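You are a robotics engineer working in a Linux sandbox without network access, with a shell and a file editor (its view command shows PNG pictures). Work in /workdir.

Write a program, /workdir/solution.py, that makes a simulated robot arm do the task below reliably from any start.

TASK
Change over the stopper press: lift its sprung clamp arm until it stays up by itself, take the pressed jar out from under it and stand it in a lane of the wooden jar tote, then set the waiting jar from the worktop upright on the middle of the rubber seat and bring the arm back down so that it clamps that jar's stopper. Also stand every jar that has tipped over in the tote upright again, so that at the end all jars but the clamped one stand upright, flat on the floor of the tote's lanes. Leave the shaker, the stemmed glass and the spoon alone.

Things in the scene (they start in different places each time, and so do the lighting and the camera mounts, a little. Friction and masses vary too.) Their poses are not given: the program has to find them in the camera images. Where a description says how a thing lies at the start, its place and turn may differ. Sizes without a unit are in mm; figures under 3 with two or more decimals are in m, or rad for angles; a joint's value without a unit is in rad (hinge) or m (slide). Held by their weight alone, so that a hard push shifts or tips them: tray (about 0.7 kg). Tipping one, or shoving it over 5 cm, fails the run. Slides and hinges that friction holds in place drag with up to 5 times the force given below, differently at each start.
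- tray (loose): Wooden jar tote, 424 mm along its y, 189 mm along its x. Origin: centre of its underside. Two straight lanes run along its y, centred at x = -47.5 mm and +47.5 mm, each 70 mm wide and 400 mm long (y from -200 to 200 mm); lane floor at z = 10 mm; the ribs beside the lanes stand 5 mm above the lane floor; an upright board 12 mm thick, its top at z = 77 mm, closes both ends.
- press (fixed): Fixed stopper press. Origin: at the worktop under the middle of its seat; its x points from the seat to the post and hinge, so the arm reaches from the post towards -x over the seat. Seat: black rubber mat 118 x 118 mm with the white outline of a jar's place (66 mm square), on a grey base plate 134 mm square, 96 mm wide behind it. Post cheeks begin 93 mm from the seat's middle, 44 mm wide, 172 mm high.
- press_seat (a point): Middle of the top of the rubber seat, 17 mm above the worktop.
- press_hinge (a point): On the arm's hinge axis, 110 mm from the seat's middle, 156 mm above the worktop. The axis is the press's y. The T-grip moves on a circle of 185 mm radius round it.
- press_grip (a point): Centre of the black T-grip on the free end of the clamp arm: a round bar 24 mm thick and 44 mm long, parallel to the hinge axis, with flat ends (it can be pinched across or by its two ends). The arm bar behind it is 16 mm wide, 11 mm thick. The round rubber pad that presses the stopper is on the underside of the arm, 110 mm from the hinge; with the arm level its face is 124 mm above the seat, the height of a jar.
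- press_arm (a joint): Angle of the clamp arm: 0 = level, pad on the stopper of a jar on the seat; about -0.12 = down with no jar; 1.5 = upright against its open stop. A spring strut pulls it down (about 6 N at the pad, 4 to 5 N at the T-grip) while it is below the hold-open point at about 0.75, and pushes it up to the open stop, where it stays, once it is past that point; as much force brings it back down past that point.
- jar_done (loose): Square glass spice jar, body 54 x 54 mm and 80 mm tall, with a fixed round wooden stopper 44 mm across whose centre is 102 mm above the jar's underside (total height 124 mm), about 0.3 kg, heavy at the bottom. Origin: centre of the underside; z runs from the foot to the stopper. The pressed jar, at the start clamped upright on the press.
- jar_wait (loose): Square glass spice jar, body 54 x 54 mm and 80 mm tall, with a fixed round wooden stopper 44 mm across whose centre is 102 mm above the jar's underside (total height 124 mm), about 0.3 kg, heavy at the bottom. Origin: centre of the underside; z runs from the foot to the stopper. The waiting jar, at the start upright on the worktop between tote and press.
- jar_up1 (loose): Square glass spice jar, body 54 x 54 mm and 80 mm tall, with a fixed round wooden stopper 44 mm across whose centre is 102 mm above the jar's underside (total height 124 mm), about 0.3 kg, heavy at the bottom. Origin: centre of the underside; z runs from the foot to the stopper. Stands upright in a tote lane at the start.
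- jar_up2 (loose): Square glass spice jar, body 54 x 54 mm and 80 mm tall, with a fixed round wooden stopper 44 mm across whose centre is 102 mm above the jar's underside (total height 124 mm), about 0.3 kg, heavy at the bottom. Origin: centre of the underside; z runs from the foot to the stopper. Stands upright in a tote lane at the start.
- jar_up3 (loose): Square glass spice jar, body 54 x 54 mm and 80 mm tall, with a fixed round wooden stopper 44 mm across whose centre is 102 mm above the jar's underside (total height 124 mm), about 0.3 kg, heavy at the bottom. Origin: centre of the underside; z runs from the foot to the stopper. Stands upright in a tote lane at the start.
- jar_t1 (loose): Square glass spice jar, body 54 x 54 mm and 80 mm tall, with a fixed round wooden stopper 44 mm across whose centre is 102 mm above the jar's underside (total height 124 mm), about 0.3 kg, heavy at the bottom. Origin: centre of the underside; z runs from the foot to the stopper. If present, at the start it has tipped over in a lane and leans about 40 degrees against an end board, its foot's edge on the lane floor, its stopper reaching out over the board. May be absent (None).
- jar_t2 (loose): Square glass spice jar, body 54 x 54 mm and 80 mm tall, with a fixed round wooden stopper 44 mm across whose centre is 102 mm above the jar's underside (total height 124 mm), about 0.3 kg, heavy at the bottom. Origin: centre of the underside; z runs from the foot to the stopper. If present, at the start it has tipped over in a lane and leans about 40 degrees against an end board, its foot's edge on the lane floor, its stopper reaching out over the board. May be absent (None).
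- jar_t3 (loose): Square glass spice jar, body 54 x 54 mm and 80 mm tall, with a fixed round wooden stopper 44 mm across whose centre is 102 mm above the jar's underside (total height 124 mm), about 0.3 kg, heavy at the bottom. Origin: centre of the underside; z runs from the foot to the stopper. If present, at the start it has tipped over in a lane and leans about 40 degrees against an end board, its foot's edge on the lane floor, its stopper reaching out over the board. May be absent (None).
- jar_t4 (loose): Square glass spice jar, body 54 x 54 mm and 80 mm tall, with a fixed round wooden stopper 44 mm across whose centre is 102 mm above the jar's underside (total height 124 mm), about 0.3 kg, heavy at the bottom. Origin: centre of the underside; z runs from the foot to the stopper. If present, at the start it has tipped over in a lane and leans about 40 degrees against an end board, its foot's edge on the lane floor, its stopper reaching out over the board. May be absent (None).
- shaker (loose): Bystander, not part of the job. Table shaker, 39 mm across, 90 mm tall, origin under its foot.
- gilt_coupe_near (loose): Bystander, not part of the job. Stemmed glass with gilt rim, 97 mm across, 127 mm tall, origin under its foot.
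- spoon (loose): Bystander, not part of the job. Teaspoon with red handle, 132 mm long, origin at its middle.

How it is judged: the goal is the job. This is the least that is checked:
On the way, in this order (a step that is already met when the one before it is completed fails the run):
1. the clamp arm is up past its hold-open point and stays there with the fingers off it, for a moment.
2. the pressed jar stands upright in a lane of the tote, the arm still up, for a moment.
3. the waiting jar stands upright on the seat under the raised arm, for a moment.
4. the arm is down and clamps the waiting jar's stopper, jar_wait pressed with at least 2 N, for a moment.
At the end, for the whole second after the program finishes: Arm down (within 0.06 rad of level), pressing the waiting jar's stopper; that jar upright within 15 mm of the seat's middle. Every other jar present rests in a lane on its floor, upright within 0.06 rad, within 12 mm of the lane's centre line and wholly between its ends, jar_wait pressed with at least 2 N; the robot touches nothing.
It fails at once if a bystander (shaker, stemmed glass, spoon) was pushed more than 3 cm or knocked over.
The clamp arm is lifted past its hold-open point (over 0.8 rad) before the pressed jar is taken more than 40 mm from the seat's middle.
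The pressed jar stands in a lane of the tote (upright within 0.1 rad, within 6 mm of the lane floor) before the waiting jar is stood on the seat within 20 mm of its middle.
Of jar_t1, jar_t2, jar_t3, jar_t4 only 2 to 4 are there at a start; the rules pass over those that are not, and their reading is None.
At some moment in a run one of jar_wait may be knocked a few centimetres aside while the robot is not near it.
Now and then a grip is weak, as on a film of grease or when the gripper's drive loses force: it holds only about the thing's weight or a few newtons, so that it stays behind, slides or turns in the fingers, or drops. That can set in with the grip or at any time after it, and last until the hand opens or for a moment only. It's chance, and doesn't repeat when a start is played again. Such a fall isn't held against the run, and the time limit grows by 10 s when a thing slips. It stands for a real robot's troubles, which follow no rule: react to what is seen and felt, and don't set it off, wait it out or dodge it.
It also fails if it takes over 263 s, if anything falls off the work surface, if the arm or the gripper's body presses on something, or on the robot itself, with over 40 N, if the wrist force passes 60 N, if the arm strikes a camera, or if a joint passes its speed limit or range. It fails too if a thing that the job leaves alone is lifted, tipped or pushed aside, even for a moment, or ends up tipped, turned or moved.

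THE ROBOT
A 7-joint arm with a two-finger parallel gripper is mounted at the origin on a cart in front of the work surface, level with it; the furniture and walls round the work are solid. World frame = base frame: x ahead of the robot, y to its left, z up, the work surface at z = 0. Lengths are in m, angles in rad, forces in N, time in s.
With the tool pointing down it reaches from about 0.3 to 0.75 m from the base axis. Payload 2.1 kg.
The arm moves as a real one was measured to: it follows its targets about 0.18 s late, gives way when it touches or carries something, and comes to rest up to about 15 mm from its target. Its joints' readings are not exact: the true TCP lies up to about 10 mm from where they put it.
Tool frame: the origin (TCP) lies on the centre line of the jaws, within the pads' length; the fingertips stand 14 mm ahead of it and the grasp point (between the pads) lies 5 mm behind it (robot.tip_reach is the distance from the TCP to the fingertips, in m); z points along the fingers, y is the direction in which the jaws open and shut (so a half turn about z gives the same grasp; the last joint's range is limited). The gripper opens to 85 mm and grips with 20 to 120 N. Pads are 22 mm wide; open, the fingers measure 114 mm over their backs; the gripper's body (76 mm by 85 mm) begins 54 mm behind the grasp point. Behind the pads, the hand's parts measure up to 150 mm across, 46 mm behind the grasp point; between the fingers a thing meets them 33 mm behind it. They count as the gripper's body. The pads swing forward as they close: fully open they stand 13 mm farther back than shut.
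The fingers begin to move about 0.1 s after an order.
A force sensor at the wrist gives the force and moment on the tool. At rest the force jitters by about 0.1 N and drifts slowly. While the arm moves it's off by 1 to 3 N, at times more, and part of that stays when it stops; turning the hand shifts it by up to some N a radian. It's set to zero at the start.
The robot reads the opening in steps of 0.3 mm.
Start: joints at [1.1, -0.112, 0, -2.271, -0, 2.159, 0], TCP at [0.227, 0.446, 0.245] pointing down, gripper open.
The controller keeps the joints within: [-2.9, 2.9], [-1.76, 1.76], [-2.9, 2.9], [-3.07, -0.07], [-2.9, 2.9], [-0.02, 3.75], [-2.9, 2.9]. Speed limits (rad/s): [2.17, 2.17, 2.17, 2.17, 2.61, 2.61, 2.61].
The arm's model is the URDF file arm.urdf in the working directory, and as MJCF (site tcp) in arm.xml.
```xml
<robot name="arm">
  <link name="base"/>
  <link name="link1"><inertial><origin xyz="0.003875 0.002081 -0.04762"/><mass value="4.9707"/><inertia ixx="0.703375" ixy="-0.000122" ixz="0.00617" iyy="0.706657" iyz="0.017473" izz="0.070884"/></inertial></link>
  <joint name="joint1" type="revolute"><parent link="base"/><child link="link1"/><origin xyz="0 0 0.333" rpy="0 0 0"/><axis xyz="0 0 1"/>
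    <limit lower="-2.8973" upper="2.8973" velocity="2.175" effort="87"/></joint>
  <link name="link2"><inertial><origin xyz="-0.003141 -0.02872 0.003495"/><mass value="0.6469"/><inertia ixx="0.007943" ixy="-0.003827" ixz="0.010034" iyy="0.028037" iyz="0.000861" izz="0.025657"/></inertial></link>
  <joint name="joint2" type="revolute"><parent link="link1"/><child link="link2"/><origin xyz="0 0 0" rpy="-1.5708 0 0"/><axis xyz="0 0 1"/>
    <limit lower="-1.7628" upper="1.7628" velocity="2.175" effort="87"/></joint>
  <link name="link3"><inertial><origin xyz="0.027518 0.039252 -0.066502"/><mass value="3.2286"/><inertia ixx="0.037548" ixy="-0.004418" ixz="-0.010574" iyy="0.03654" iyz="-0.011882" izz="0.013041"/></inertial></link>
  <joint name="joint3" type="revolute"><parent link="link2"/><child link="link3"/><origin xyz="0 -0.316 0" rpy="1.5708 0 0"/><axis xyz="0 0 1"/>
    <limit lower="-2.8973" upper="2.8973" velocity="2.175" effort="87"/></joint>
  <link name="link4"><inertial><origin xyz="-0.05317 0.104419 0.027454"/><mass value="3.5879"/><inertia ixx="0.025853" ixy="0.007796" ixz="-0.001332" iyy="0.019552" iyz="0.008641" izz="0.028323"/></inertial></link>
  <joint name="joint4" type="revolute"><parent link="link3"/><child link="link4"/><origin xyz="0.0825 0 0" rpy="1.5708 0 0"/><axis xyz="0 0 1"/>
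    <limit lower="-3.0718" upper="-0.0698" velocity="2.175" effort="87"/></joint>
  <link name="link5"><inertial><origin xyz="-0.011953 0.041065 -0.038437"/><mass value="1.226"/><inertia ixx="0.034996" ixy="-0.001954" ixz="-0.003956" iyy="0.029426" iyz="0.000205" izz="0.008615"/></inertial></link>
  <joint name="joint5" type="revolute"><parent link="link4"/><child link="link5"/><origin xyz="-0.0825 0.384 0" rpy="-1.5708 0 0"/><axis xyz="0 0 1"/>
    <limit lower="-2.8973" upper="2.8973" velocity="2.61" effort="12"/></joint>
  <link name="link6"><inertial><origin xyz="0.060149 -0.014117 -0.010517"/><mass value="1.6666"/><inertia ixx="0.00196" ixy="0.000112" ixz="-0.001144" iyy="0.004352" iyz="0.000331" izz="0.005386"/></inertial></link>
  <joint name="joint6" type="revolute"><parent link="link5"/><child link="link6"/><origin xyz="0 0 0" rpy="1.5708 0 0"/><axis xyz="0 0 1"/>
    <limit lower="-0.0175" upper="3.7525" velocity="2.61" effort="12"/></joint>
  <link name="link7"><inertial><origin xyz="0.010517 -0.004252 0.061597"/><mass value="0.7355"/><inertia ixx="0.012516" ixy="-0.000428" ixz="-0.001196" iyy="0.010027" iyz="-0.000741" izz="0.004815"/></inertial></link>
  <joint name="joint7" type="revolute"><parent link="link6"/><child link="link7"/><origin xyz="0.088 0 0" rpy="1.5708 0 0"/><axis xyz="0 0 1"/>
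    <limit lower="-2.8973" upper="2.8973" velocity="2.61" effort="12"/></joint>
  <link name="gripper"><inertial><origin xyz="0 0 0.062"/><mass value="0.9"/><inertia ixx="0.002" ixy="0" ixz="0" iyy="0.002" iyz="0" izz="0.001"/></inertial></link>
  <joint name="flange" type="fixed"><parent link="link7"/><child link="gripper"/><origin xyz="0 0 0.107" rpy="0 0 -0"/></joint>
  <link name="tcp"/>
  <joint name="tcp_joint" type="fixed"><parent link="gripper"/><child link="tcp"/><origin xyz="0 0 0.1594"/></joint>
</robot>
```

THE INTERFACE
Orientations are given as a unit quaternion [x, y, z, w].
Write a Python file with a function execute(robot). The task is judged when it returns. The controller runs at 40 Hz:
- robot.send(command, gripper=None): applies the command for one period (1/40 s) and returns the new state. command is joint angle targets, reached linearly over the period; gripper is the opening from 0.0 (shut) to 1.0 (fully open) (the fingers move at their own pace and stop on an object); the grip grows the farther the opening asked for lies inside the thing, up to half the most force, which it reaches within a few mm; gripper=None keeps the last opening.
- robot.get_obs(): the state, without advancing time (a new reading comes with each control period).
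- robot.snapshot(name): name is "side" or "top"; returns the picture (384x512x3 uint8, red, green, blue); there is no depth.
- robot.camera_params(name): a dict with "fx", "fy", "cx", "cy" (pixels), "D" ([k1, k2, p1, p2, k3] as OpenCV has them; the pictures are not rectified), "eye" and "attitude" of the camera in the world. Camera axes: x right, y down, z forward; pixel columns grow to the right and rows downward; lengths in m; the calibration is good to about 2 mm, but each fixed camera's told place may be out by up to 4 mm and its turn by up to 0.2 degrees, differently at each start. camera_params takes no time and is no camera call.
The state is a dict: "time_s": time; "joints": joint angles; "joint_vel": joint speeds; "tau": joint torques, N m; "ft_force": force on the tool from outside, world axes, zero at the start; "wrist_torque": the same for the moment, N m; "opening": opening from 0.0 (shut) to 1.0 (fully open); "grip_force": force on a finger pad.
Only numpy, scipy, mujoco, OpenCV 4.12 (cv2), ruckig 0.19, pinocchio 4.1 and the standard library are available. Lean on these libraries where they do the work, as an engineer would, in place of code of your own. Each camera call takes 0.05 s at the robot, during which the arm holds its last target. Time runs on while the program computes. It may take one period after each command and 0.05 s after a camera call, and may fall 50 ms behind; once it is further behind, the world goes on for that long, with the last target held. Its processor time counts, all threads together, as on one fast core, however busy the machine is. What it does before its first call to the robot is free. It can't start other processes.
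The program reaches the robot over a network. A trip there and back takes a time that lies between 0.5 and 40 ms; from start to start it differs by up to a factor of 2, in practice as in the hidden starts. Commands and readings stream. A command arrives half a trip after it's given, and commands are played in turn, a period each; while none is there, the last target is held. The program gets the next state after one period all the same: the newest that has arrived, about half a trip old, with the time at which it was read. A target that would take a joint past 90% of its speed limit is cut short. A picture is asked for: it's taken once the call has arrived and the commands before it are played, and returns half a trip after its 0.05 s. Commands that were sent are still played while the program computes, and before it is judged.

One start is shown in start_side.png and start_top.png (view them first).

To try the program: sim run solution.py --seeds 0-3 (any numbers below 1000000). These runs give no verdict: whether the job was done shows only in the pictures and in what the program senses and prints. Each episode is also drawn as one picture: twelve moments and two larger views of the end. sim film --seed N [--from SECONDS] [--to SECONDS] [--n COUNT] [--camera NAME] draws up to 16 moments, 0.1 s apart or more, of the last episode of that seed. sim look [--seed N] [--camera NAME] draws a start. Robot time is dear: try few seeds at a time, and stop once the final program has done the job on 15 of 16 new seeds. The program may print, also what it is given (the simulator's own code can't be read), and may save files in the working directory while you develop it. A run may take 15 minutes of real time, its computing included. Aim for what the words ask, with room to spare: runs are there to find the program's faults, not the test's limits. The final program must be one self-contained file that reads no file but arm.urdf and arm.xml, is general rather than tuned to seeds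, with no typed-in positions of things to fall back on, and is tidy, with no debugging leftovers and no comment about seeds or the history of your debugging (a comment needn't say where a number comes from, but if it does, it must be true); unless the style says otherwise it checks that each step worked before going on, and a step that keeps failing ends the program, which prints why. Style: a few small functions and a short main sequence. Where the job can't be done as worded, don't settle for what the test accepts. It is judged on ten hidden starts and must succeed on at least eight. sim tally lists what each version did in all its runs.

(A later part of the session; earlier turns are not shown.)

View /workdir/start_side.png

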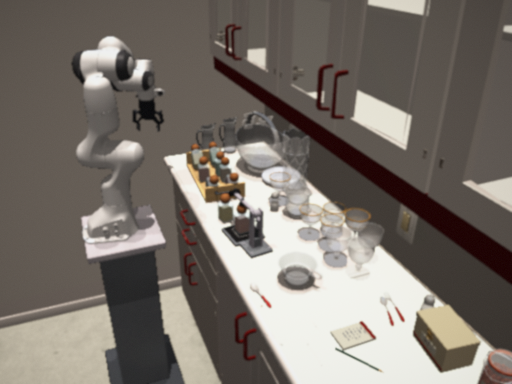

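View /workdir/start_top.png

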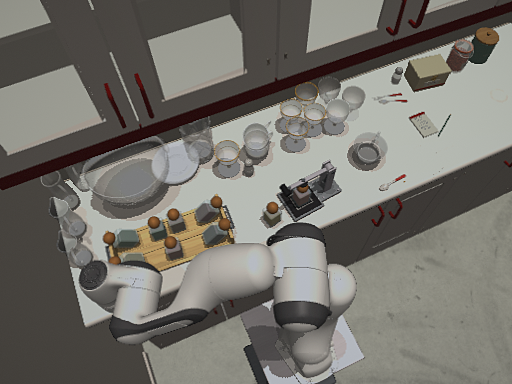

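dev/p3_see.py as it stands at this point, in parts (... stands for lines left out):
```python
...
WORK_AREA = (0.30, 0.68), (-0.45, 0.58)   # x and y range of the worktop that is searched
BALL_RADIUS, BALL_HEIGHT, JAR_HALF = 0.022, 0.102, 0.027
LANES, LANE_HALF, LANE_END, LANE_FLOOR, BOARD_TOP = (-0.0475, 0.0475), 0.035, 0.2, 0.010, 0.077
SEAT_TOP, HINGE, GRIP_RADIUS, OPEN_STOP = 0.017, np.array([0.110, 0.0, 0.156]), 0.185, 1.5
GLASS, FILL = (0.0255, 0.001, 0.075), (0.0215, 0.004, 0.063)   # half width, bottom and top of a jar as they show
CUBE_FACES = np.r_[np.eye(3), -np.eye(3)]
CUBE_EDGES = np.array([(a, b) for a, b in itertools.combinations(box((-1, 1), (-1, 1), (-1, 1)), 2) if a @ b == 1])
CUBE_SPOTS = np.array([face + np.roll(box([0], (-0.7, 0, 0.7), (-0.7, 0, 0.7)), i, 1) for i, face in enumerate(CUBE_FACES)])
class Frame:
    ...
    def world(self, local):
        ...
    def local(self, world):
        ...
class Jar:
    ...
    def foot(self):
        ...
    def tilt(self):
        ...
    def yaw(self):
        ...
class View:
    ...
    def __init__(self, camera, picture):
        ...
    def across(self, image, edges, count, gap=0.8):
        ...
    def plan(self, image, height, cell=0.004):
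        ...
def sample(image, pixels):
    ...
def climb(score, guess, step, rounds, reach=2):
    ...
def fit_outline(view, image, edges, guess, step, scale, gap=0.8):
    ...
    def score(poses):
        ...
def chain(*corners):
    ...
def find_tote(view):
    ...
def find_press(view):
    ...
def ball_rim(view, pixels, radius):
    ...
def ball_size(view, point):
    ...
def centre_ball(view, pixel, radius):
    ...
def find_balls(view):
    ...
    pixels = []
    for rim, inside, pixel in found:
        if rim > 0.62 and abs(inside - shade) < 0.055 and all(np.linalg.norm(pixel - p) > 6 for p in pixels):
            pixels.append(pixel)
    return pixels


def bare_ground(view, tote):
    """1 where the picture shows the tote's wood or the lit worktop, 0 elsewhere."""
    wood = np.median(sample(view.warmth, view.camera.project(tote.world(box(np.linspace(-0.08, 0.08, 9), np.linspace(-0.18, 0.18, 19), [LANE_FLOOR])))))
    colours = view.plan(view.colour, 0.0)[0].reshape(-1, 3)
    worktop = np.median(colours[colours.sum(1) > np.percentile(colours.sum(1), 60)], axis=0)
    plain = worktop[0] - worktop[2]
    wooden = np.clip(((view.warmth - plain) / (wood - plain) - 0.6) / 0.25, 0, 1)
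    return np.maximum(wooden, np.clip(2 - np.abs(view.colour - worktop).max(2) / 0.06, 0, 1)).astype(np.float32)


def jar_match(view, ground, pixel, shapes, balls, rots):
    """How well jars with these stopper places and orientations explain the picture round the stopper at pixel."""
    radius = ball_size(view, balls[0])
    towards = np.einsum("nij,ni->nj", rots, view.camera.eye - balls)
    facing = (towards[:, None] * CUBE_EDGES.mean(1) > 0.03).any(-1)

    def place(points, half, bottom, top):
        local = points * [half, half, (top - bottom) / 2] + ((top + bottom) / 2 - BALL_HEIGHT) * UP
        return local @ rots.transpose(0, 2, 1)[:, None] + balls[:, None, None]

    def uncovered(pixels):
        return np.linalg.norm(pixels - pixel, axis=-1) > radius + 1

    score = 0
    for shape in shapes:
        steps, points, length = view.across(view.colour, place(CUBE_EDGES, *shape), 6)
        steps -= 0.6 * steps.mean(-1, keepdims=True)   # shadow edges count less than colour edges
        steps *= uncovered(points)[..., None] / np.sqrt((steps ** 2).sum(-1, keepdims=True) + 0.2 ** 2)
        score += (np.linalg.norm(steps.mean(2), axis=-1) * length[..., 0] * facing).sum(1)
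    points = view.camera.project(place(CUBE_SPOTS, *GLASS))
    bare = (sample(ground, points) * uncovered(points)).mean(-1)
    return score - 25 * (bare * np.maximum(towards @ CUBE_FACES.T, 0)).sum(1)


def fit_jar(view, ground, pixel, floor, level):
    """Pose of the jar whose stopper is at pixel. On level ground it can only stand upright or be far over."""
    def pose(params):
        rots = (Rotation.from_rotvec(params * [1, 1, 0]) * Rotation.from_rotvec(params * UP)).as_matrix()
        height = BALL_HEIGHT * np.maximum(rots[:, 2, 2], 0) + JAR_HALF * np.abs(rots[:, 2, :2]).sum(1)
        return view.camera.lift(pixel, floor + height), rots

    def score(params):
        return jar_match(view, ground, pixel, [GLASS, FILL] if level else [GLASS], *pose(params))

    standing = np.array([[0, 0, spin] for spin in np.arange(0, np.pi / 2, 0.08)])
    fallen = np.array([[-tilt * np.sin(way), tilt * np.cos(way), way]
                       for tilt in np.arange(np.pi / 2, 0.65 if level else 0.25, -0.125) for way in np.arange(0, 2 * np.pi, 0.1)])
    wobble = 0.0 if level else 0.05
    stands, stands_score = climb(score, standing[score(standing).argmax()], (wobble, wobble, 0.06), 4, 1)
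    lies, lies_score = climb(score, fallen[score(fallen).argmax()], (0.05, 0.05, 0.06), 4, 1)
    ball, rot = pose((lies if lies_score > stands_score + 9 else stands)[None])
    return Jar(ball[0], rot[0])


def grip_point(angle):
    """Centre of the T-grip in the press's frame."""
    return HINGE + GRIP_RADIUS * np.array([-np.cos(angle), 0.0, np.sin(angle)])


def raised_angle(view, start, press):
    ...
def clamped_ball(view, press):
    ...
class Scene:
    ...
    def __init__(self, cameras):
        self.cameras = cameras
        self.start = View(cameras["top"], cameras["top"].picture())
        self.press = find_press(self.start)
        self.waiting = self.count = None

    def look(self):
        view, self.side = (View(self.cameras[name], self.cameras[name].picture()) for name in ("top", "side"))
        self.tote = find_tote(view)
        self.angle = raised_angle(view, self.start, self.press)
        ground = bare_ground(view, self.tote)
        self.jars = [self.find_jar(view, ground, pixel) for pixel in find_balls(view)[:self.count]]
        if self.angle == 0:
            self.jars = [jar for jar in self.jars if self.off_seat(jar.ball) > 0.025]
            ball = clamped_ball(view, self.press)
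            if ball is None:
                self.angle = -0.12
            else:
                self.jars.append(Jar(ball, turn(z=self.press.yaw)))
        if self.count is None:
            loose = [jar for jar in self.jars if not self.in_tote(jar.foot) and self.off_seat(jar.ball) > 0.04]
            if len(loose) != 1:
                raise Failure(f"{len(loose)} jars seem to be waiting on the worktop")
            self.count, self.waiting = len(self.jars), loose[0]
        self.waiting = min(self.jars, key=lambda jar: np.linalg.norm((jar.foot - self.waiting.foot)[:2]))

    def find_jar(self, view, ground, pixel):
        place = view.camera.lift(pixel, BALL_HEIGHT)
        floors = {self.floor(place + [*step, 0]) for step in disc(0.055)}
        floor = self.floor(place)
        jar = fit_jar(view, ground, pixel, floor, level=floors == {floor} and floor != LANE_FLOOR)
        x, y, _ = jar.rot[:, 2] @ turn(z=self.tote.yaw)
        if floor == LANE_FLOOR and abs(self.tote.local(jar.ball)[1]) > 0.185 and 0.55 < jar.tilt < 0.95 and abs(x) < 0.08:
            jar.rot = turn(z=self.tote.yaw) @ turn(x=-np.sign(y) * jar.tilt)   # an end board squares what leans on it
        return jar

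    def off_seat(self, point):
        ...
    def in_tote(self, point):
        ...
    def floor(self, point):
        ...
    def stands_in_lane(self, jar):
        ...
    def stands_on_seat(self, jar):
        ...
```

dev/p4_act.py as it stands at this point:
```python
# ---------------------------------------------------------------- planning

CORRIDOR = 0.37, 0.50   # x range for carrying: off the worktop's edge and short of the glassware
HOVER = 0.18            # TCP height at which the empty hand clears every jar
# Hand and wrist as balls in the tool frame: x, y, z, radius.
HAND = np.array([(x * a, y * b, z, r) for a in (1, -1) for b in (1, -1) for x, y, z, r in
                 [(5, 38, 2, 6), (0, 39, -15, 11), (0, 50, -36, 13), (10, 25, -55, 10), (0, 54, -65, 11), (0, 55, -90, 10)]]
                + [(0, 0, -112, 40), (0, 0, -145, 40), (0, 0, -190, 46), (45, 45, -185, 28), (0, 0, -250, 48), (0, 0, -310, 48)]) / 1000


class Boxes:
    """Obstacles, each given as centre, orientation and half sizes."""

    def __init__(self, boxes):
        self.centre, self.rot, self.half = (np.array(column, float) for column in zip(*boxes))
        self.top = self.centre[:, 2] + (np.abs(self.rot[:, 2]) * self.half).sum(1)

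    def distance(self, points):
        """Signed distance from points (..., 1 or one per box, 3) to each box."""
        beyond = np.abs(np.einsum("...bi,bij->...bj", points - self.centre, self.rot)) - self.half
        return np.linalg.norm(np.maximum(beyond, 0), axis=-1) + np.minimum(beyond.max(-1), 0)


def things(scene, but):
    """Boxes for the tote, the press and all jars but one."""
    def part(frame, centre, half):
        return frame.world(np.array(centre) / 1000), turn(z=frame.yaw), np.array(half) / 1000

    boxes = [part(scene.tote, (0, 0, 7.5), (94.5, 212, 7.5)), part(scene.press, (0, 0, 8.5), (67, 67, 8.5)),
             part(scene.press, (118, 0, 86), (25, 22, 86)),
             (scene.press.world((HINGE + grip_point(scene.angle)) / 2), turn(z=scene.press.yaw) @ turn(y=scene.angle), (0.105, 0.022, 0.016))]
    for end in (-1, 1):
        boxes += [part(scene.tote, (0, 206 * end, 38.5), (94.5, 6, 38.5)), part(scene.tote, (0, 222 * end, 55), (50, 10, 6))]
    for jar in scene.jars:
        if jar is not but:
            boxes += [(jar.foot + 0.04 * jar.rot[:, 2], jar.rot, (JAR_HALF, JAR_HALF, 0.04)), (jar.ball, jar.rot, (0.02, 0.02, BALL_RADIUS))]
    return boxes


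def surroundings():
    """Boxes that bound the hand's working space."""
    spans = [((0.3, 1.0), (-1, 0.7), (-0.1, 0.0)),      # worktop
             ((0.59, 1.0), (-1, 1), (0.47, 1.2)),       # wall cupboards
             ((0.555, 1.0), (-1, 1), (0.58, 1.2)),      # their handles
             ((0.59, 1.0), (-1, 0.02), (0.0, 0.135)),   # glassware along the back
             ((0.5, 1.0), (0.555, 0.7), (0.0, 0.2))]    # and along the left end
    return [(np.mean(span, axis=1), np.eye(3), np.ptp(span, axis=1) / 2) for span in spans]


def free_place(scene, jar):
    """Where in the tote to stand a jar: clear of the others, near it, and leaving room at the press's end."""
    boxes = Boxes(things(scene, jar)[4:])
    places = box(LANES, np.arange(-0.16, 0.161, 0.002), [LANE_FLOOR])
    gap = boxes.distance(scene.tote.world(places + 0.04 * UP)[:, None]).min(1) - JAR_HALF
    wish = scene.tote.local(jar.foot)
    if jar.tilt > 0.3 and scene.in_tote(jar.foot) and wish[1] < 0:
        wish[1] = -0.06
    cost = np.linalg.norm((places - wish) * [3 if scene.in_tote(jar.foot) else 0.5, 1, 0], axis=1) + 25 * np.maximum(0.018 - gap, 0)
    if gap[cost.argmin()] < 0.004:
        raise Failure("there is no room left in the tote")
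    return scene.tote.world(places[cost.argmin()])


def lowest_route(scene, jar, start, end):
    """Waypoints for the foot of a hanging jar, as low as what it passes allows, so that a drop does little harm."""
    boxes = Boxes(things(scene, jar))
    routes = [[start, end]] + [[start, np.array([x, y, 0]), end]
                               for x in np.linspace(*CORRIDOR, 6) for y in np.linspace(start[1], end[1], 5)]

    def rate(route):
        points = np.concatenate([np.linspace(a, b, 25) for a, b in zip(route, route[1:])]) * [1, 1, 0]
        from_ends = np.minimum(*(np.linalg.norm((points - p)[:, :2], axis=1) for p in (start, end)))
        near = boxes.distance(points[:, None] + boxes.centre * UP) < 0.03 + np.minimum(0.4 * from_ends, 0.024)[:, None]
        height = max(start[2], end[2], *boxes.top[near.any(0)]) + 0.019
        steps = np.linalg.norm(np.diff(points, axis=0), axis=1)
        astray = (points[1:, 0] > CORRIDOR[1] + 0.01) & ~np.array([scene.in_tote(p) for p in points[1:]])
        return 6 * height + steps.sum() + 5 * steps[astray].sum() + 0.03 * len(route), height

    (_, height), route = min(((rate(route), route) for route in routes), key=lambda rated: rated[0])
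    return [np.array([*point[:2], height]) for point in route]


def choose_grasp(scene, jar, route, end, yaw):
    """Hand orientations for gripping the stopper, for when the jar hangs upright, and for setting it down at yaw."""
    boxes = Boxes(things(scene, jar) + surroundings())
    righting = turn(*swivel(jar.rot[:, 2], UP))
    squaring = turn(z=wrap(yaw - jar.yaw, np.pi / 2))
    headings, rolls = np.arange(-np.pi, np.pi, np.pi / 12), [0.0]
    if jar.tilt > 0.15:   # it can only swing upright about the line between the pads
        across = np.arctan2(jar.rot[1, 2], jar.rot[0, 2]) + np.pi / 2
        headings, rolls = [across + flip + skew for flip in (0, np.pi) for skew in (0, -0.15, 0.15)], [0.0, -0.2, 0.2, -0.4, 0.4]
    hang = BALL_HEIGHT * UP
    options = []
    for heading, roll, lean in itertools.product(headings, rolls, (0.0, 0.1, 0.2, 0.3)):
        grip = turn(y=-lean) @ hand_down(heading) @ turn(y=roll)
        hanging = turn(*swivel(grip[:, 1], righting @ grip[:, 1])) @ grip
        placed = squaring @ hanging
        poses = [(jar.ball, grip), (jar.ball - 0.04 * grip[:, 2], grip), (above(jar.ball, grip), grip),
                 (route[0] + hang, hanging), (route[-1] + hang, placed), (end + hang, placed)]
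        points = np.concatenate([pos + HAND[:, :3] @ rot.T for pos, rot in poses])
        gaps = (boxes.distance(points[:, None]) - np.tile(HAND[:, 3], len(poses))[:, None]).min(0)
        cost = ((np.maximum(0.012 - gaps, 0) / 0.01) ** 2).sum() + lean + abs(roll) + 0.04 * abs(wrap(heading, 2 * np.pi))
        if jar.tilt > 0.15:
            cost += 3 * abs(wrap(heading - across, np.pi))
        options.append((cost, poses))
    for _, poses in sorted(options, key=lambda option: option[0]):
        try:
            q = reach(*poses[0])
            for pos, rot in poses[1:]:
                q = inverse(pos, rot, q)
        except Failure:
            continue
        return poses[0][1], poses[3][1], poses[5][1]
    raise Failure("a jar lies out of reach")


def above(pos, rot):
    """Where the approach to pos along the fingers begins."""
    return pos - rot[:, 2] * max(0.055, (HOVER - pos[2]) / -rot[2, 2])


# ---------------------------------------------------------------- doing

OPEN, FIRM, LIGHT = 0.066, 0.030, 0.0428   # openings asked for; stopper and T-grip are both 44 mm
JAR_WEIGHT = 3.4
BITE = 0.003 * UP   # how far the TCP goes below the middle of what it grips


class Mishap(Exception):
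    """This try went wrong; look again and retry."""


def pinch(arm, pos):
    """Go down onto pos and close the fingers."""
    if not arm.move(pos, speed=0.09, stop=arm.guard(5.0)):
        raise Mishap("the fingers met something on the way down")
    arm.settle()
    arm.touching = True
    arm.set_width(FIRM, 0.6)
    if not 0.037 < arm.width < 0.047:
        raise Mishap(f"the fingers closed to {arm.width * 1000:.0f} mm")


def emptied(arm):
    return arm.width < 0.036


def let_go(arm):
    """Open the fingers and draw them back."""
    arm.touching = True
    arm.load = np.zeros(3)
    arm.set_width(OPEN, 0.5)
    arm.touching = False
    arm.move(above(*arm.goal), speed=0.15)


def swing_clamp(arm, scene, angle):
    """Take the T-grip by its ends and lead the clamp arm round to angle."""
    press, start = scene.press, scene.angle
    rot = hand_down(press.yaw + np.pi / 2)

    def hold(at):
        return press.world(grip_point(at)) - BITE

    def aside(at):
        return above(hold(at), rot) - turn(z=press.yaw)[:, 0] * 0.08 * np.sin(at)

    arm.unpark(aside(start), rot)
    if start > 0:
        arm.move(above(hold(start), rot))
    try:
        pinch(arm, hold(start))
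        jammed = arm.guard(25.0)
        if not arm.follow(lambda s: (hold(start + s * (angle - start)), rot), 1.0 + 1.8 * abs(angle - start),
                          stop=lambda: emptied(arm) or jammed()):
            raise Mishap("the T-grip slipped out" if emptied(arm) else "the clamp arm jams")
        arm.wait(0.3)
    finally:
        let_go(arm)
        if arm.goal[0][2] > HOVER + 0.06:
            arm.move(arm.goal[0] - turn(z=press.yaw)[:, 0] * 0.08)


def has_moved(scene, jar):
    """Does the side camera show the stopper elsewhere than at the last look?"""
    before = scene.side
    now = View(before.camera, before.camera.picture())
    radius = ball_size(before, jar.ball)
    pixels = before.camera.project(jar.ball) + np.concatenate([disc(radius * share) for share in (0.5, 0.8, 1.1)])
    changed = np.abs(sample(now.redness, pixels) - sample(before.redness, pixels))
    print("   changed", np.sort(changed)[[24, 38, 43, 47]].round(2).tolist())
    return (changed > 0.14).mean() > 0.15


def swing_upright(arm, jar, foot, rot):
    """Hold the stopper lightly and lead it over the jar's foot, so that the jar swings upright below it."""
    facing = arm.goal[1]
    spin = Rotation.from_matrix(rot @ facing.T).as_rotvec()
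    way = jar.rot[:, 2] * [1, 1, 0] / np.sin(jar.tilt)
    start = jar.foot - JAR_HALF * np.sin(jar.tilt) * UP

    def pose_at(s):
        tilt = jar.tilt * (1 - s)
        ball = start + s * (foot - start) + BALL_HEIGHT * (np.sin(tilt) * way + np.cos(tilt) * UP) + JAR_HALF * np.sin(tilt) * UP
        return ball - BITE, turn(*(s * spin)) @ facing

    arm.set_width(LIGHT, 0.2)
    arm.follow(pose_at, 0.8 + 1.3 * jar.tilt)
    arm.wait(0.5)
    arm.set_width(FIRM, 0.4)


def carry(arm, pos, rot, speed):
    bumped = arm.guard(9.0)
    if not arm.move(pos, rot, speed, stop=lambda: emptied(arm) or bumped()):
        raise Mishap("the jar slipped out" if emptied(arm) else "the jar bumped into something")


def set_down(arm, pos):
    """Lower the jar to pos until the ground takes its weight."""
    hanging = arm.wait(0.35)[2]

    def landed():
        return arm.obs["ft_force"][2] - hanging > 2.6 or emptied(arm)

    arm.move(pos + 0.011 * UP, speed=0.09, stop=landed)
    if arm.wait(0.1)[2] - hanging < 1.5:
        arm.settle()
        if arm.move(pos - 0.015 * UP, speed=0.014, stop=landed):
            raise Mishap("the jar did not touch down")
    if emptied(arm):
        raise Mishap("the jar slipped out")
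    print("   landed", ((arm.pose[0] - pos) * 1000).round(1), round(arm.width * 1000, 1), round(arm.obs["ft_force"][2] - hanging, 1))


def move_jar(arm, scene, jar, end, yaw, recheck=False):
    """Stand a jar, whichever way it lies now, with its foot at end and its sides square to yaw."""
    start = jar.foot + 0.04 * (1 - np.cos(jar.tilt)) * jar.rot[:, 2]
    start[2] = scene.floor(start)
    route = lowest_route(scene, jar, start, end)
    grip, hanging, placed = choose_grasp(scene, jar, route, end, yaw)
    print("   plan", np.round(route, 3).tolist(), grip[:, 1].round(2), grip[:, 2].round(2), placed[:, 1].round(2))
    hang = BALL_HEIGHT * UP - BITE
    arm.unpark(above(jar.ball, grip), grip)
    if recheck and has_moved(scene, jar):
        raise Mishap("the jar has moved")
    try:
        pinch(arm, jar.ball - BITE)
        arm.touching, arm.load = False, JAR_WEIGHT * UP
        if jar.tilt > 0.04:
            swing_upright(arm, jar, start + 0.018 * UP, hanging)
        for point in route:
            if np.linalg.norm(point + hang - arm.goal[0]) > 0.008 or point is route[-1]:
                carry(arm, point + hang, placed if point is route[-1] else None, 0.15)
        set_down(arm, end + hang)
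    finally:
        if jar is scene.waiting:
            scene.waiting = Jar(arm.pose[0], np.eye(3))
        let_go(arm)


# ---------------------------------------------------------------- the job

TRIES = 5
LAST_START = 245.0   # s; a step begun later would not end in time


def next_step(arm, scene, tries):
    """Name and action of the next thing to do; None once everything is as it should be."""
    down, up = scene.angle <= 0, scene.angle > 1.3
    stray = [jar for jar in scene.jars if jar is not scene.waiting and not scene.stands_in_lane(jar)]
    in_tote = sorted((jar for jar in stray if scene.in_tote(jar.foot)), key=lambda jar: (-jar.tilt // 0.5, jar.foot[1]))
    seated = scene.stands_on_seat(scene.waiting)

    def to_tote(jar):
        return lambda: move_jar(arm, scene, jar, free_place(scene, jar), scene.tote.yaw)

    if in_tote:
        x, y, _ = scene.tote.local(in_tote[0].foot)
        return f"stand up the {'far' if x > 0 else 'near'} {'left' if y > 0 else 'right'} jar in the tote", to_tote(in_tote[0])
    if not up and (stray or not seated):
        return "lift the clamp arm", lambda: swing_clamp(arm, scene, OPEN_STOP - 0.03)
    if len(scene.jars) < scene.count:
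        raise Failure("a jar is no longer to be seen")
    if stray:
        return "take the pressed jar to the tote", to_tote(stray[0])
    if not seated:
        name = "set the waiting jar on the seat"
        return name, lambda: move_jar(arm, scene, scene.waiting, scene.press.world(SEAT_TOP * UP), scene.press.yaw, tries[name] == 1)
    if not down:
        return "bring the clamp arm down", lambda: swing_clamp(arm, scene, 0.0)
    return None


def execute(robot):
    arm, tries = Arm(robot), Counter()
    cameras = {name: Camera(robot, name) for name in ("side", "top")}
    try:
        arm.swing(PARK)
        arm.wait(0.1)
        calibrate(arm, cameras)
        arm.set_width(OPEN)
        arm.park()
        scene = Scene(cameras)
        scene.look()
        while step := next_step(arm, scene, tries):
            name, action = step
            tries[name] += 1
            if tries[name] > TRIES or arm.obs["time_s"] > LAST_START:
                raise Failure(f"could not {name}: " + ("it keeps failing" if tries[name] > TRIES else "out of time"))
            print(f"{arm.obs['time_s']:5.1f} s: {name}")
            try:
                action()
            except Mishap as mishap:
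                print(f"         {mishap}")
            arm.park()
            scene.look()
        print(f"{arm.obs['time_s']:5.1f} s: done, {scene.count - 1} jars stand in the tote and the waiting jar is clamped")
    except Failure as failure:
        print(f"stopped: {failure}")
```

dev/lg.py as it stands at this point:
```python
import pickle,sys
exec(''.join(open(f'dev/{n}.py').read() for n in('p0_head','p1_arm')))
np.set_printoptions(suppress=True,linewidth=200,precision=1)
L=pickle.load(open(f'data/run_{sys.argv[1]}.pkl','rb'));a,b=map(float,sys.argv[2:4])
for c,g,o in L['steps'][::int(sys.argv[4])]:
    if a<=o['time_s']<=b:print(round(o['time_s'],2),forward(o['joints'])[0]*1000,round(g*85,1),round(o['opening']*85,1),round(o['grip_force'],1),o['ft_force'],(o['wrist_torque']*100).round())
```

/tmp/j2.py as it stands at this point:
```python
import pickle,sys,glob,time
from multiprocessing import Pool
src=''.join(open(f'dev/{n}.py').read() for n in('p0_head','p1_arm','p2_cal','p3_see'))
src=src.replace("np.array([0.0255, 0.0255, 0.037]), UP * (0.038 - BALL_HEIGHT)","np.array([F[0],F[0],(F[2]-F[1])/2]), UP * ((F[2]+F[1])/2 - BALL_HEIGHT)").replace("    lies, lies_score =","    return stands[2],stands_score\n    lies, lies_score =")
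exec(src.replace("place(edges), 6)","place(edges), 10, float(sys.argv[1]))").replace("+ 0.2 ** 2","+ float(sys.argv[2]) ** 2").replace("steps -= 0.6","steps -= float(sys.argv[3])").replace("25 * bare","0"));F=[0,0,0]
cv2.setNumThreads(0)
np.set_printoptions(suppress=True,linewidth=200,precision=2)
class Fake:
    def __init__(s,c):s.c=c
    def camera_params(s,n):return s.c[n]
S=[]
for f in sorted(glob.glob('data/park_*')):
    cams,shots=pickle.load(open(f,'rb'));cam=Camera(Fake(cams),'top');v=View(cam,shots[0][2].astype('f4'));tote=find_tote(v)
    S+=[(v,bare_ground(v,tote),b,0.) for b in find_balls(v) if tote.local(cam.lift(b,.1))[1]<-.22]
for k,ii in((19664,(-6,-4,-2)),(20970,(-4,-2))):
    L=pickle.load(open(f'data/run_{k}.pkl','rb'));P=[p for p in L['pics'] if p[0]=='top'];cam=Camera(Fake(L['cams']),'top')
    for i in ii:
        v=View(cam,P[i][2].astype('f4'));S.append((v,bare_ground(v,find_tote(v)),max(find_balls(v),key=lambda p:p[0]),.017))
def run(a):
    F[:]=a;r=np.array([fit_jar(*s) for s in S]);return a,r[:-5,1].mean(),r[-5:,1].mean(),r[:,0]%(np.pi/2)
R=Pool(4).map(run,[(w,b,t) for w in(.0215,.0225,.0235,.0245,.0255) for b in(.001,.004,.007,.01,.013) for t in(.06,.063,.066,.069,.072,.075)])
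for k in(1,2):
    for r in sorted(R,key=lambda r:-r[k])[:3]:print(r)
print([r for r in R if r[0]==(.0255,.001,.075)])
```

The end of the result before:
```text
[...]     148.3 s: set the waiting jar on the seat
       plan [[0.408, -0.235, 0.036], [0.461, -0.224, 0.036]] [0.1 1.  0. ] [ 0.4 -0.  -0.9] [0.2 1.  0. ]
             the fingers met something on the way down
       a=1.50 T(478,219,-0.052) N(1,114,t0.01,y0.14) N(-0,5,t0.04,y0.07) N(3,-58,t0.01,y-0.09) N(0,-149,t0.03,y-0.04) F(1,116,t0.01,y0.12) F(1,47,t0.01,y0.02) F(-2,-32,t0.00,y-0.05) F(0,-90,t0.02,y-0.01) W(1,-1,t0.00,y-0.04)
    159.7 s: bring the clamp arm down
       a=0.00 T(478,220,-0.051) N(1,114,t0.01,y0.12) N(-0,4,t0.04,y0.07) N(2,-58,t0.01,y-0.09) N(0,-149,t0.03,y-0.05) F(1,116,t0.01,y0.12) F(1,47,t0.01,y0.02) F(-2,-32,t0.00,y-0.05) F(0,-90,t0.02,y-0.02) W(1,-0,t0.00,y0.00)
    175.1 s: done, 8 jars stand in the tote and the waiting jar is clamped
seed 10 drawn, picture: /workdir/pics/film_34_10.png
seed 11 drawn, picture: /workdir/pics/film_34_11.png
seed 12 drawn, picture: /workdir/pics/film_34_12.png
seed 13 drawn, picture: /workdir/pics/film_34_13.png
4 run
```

```bash
cd /workdir; python -c "
import pickle,cv2,numpy as np
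L=pickle.load(open('data/run_20113.pkl','rb'))['pics']
P=[p for p in L if p[0]=='top'];S=[p for p in L if p[0]=='side']
cv2.imwrite('/tmp/a.png',np.hstack([cv2.resize(P[i][2][150:240,255:335,::-1],None,fx=6,fy=6,interpolation=cv2.INTER_CUBIC) for i in (-5,-2)]+[cv2.resize(S[-5][2][150:285,175:295,::-1],None,fx=4,fy=4,interpolation=cv2.INTER_CUBIC)]))"
```

View /tmp/a.png

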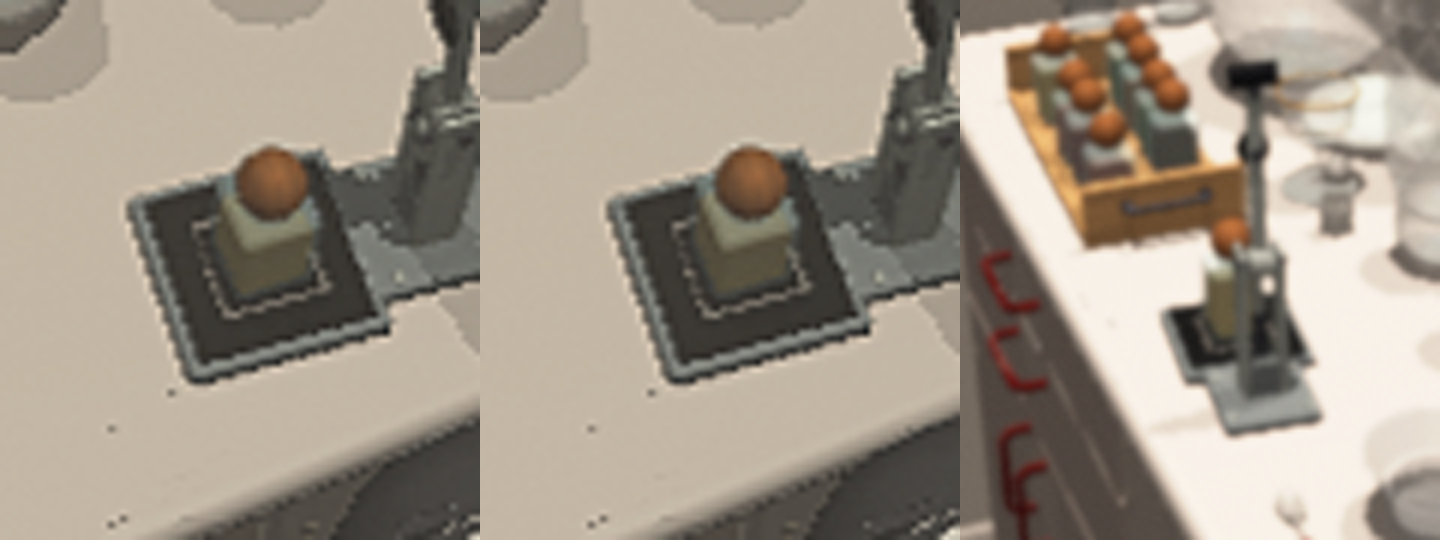

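```bash
cd /workdir; python - <<'E'
def sub(f,*prs):
    s=open(f).read()
    for a,b in prs:
        assert a in s,a
        s=s.replace(a,b)
    open(f,'w').write(s)
def between(f,a,b,new):
    s=open(f).read();i=s.index(a);j=s.index(b,i);open(f,'w').write(s[:i]+new+s[j:])
f='dev/p3_see.py'
between(f,"def bare_ground","def jar_match",'''def bare_ground(view, tote, press):
    """1 where the picture shows the tote's wood, the lit worktop or the rubber mat, 0 elsewhere."""
    def typical(image, points):
        return np.median(sample(image, view.camera.project(points)), axis=0)

    def looks_like(colour, tolerance):
        return np.clip(2 - np.abs(view.colour - colour).max(2) / tolerance, 0, 1)

    wood = typical(view.warmth, tote.world(box(np.linspace(-0.08, 0.08, 9), np.linspace(-0.18, 0.18, 19), [LANE_FLOOR])))
    mat = typical(view.colour, press.world(box(np.linspace(-0.05, 0.05, 11), [-0.048], [SEAT_TOP])))
    colours = view.plan(view.colour, 0.0)[0].reshape(-1, 3)
    worktop = np.median(colours[colours.sum(1) > np.percentile(colours.sum(1), 60)], axis=0)
    plain = worktop[0] - worktop[2]
    wooden = np.clip(((view.warmth - plain) / (wood - plain) - 0.6) / 0.25, 0, 1)
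    return np.maximum.reduce([wooden, looks_like(worktop, 0.06), looks_like(mat, 0.09)]).astype(np.float32)


''')
between(f,"def fit_jar","def grip_point",'''def ball_shows(view, balls):
    """From 0 to 1: how much of a stopper the view shows at each of these places."""
    pixels, radius = view.camera.project(balls)[:, None], ball_size(view, balls[0])
    inside, outside = (sample(view.redness, pixels + disc(radius + gap)) for gap in (-2, 2))
    red = np.clip((inside - np.median(view.redness[::8, ::8]) - 0.2) / 0.1, 0, 1)
    return (red * np.clip((inside - outside) / 0.12, 0, 1)).mean(-1)


def fit_jar(view, side, ground, pixel, floor, least_lean):
    """Pose of the jar whose stopper is at pixel: standing, or fallen by least_lean or more (None: it stands)."""
    in_tote = floor == LANE_FLOOR

    def pose(params):
        rots = (Rotation.from_rotvec(params * [1, 1, 0]) * Rotation.from_rotvec(params * UP)).as_matrix()
        height = BALL_HEIGHT * np.maximum(rots[:, 2, 2], 0) + JAR_HALF * np.abs(rots[:, 2, :2]).sum(1)
        return view.camera.lift(pixel, floor + height), rots

    def score(params):
        return jar_match(view, ground, pixel, [GLASS] if in_tote else [GLASS, FILL], *pose(params))

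    def best(trials, wobble):
        guess = trials[(score(trials) + 15 * ball_shows(side, pose(trials)[0])).argmax()]
        params, quality = climb(score, guess, (wobble, wobble, 0.06), 4, 1)
        balls, rots = pose(params[None])
        return Jar(balls[0], rots[0]), quality + 25 * ball_shows(side, balls)[0]

    # Only a rib of the tote can hold a standing jar at a slight tilt.
    stands, stands_quality = best(box([0], [0], np.arange(0, np.pi / 2, 0.08)), 0.05 if in_tote else 0.0)
    if least_lean is None:
        return stands
    lies, lies_quality = best(np.array([[-tilt * np.sin(way), tilt * np.cos(way), way] for tilt in np.arange(np.pi / 2, least_lean, -0.125)
                                        for way in np.arange(0, 2 * np.pi, 0.1)]), 0.05)
    return lies if lies_quality > stands_quality + 9 else stands


''')
sub(f,("bare_ground(view, self.tote)","bare_ground(view, self.tote, self.press)"),
("        self.waiting = self.count = None\n","        self.waiting = self.count = None\n        self.stood = []   # stopper places of jars that were seen or put upright\n"),
("        jar = fit_jar(view, ground, pixel, floor, level=floors == {floor} and floor != LANE_FLOOR)\n",
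'''        if any(np.linalg.norm(view.camera.project(ball) - pixel) < 3 for ball in self.stood):
            least_lean = None   # had it fallen since, its stopper would be elsewhere
        else:
            least_lean = 0.65 if floors == {floor} else 0.25   # a small lean needs a step under the foot
        jar = fit_jar(view, self.side, ground, pixel, floor, least_lean)
'''),
("        self.waiting = min(self.jars,","        self.stood = [jar.ball for jar in self.jars if jar.tilt < 0.15]\n        self.waiting = min(self.jars,"))
f='dev/p4_act.py'
between(f,"def choose_grasp","def above",'''def righting_pose(jar, foot, tilt):
    """Stopper place of a fallen jar that has come up to tilt on its way to standing at foot."""
    if jar.tilt < 1e-6:
        return foot + BALL_HEIGHT * UP
    way = jar.rot[:, 2] * [1, 1, 0] / np.sin(jar.tilt)
    heel = foot + tilt / jar.tilt * (jar.foot - JAR_HALF * np.sin(jar.tilt) * UP - foot)
    return heel + BALL_HEIGHT * (np.sin(tilt) * way + np.cos(tilt) * UP) + JAR_HALF * np.sin(tilt) * UP


def choose_grasp(scene, jar, route, end, yaw):
    """Hand orientations for gripping, after the jar has swung, with it upright, and for setting it down at yaw.

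    The hand turns a leaning jar upright. Where that needs too much room, the jar first swings by its weight
    about the line between the pads; the last value is the tilt then left for the hand to take out.
    """
    boxes = Boxes(things(scene, jar) + surroundings())
    tipping = swivel(UP, jar.rot[:, 2])
    squaring = turn(z=wrap(yaw - jar.yaw, np.pi / 2))
    headings, rolls, turns = np.arange(-np.pi, np.pi, np.pi / 12), [0.0], [jar.tilt]
    fallen, across = jar.tilt > 0.15, np.arctan2(tipping[1], tipping[0])
    if fallen:
        headings = [across + flip + skew for flip in (0, np.pi) for skew in (0, -0.15, 0.15)]
        rolls, turns = (0.0, -0.2, 0.2, -0.4, 0.4), [SWING_REST] + [jar.tilt] * int(jar.tilt < 0.95)
    hang = BALL_HEIGHT * UP
    options = []
    for heading, roll, lean, rest in itertools.product(headings, rolls, (0.0, 0.1, 0.2, 0.3), turns):
        grip = turn(y=-lean) @ hand_down(heading) @ turn(y=roll)
        share = rest / max(jar.tilt, 1e-9)
        swung = turn(*swivel(grip[:, 1], turn(*(tipping * (share - 1))) @ grip[:, 1])) @ grip
        upright = turn(*(-tipping * share)) @ swung
        placed = squaring @ upright
        poses = [(jar.ball, grip), (jar.ball - 0.04 * grip[:, 2], grip), (above(jar.ball, grip), grip),
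                 (route[0] + hang, upright), (route[-1] + hang, placed), (end + hang, placed), (end * [1, 1, 0] + HOVER * UP, placed)]
        points = np.concatenate([pos + HAND[:, :3] @ rot.T for pos, rot in poses])
        gaps = (boxes.distance(points[:, None]) - np.tile(HAND[:, 3], len(poses))[:, None]).min(0)
        cost = ((np.maximum(0.012 - gaps, 0) / 0.01) ** 2).sum() + lean + abs(roll) + 0.04 * abs(wrap(heading, 2 * np.pi))
        if fallen:
            cost += 3 * abs(wrap(heading - across, np.pi)) + (rest < jar.tilt) + 2 * max(0.88 + placed[2, 2], 0) / 0.2
        options.append((cost, poses, (grip, swung, upright, placed, rest)))
    for _, poses, grasp in sorted(options, key=lambda option: option[0]):
        try:
            q = reach(*poses[0])
            for pos, rot in poses[1:]:
                q = inverse(pos, rot, q)
        except Failure:
            continue
        return grasp
    raise Failure("a jar lies out of reach")


''')
between(f,"def swing_upright","def carry",'''def right_jar(arm, jar, foot, swung, upright, rest):
    """Bring the held jar upright over foot."""
    def raise_by(tilt_from, tilt_to, rot):
        facing = arm.goal[1]
        spin = Rotation.from_matrix(rot @ facing.T).as_rotvec()
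        arm.follow(lambda s: (righting_pose(jar, foot, tilt_from + s * (tilt_to - tilt_from)) - BITE, turn(*(s * spin)) @ facing),
                   0.6 + 1.6 * (tilt_from - tilt_to), stop=lambda: emptied(arm))

    if rest < jar.tilt:
        arm.set_width(LIGHT, 0.2)
        raise_by(jar.tilt, rest, swung)
        arm.wait(0.3)
        arm.set_width(FIRM, 0.3)
    raise_by(rest, 0.0, upright)
    if rest > SWING_REST and not emptied(arm):   # lets it hang plumb should it have turned in the fingers
        arm.set_width(LIGHT, 0.7)
        arm.set_width(FIRM, 0.3)


''')
sub(f,("grip, hanging, placed = choose","grip, swung, upright, placed, rest = choose"),
("swing_upright(arm, jar, start + 0.018 * UP, hanging)","right_jar(arm, jar, start + 0.018 * UP, swung, upright, rest)"),
("if jar.tilt > 0.04:","if jar.tilt > 0:"),
("placed[:, 1].round(2))","placed[:, 2].round(2), round(rest, 2))"),
("        set_down(arm, end + hang)\n","        set_down(arm, end + hang)\n        scene.stood.append(end + BALL_HEIGHT * UP)\n"),
("HOVER = 0.18 ","SWING_REST = 0.12       # tilt that friction leaves to a jar swinging in a light pinch\nHOVER = 0.18 "),
("0.018 - gap","0.021 - gap"),
("arm.move(above(*arm.goal), speed=0.15)","pos = arm.goal[0]\n    arm.move(pos + max(0.055, HOVER - pos[2]) * UP, speed=0.15)"),
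("Open the fingers and draw them back","Open the fingers and lift them clear"),
("47]].round(2).tolist())","47]].astype(float).round(2).tolist())"),
('''    if jar.tilt < 1e-6:
        return foot + BALL_HEIGHT * UP
''',""),("if jar.tilt > 0:","if jar.tilt > 1e-3:"))
E
cat > dev/re.py <<'E'
# replay the perception on logged pictures
import pickle,sys,glob
exec(''.join(open(f'dev/{n}.py').read() for n in('p0_head','p1_arm','p2_cal','p3_see')).replace("    return lies if","    Q.append((round(stands_quality-lies_quality),round(lies.tilt,1)));return lies if"))
class Fake:
    def __init__(s,c):s.c=c
    def camera_params(s,n):return s.c[n]
for k in sys.argv[1:]:
    L=pickle.load(open(f'data/run_{k}.pkl','rb'));P=L['pics'][11:];C={n:Camera(Fake(L['cams']),n) for n in('side','top')};cur={}
    for n in C:
        p=[p for p in P if p[0]==n][-1];C[n].eye,C[n].rot=p[3:5];C[n].picture=lambda n=n:cur[n].astype('f4')
    cur['top']=P[0][2];sc=Scene(C);print(k)
    for a,b in zip(P[1:],P[2:]):
        if a[0]=='top':
            cur['top'],cur['side']=a[2],b[2];Q=[];sc.stood=[];sc.look();print('  ',round(a[1]),' '.join(f'{"T" if sc.in_tote(j.foot) else "w"}{q[0]}/{q[1]}' for q,j in zip(Q,sc.jars)))
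E
mv dev/re.py dev/replay.py; python dev/replay.py 20113 19664 20788 21443
```

```text
20113
   20 T57/0.6 T-43/0.8 w51/0.8 T21/0.3 T17/0.5 T-48/0.7 T-41/0.8 T-50/0.8
   35 T56/0.6 w54/0.7 T19/0.3 T20/0.2 T17/0.5 T-43/0.8 T-48/0.8 T-50/0.8
   50 T47/0.8 T37/0.7 T-41/0.8 w57/0.7 T20/0.3 T16/0.2 T18/0.4 T-47/0.8
   63 T47/0.8 T37/0.7 T-41/0.8 w53/0.8 T20/0.3 T16/0.2 T19/0.4 T15/0.2
   77 T47/0.8 T36/0.7 T45/0.9 w54/0.8 T20/0.3 T15/0.2 T18/0.4 T19/0.2
   92 T47/0.8 T37/0.7 T44/0.9 w38/1.2 w61/0.7 T19/0.3 T14/0.2 T19/0.4 T19/0.2
   110 T53/0.6 T43/0.8 T38/0.7 T45/0.9 w61/0.7 T18/0.3 T16/0.2 T18/0.4 T19/0.2
   126 T52/0.6 T43/0.8 T38/0.7 T45/0.9 w33/1.3 T18/0.3 T15/0.2 T19/0.4 T19/0.2
   137 T53/0.6 T44/0.8 T38/0.7 T45/0.9 w33/1.3 T18/0.3 T16/0.2 T18/0.4 T19/0.2
   148 T53/0.6 T44/0.8 T38/0.7 T45/0.9 w28/0.7 T18/0.3 T15/0.2 T19/0.4 T19/0.2
   160 T51/0.6 T44/0.8 T37/0.7 T45/0.9 w28/0.7 T18/0.3 T15/0.2 T19/0.4 T18/0.2
   175 T53/0.6 T45/0.8 T38/0.7 T45/0.9 T19/0.3 T16/0.2 T19/0.4 T19/0.2
19664
   20 w54/0.6 T8/0.3 T12/0.3 T-41/0.8 T1/0.2 T-53/0.8
   34 w53/0.6 T13/0.3 T11/0.3 T12/0.3 T-45/0.8 T48/0.8
   47 w53/0.6 T12/0.3 T11/0.3 T11/0.3 T5/0.3 T47/0.7
   62 w53/0.6 w28/1.2 T12/0.3 T10/0.3 T10/0.3 T4/0.3 T47/0.7
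   78 T-4/0.2 w52/0.6 T12/0.3 T11/0.3 T10/0.3 T5/0.3 T35/1.6
   92 T-4/0.2 w21/1.3 T11/0.3 T11/0.3 T10/0.3 T5/0.3 T35/1.6
   107 T-4/0.2 w25/1.3 T12/0.3 T11/0.3 T10/0.3 T5/0.3 T36/1.6
   123 T-4/0.2 w35/0.7 T11/0.3 T12/0.3 T10/0.3 T4/0.3 T35/1.6
   138 T-4/0.2 T12/0.3 T11/0.3 T10/0.3 T5/0.3 T36/1.6
20788
   20 T-49/0.7 T44/0.6 T-36/0.8 w68/0.6 T-57/0.7 T16/0.4 T14/0.3 T-40/0.7
   35 T-50/0.7 T44/0.6 T-35/0.8 w67/0.6 T23/0.3 T18/0.4 T15/0.3 T-38/0.7
   50 T35/0.7 T19/0.7 T-35/0.8 w76/0.9 T20/0.3 T14/0.3 T15/0.3 T-39/0.7
   63 T36/0.7 T17/0.7 T-34/0.8 w76/0.9 T20/0.3 T14/0.3 T18/0.3 T23/0.3
   77 T38/0.7 T16/0.7 T32/0.7 w66/0.6 T20/0.3 T14/0.3 T18/0.3 T15/0.3
   93 T36/0.7 T18/0.7 T32/0.7 w76/0.9 w26/1.2 T19/0.3 T13/0.3 T17/0.3 T15/0.3
   111 T55/0.7 T38/0.7 T16/0.7 T31/0.7 w68/0.6 T20/0.3 T15/0.3 T17/0.3 T16/0.3
   127 T54/0.7 T38/0.7 T16/0.7 T33/0.7 w26/1.1 T17/0.2 T14/0.3 T17/0.3 T16/0.3
   143 T56/0.7 T35/0.7 T17/0.7 T32/0.7 T20/0.3 T14/0.3 T17/0.3 T16/0.3
21443
   20 T-59/0.8 T45/0.7 w61/1.5 T-50/0.8 T22/0.4 T13/0.2
   35 T35/0.8 w19/0.3 T33/0.7 T-50/0.8 T22/0.4 T17/0.3
   49 T34/0.8 w19/0.3 T33/0.7 T45/0.7 T22/0.4 T17/0.3
   65 T33/0.8 w19/0.3 T32/0.7 T45/0.7 w24/1.2 T22/0.4 T17/0.3
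   83 T37/0.8 w19/0.3 T32/0.7 T45/0.7 T24/0.4 T22/0.4 T16/0.3
   102 T35/0.8 T31/0.7 T44/0.7 w32/1.2 T24/0.4 T22/0.4 T17/0.3
   117 T35/0.8 T32/0.7 T45/0.7 T24/0.4 T22/0.4 T17/0.3
```

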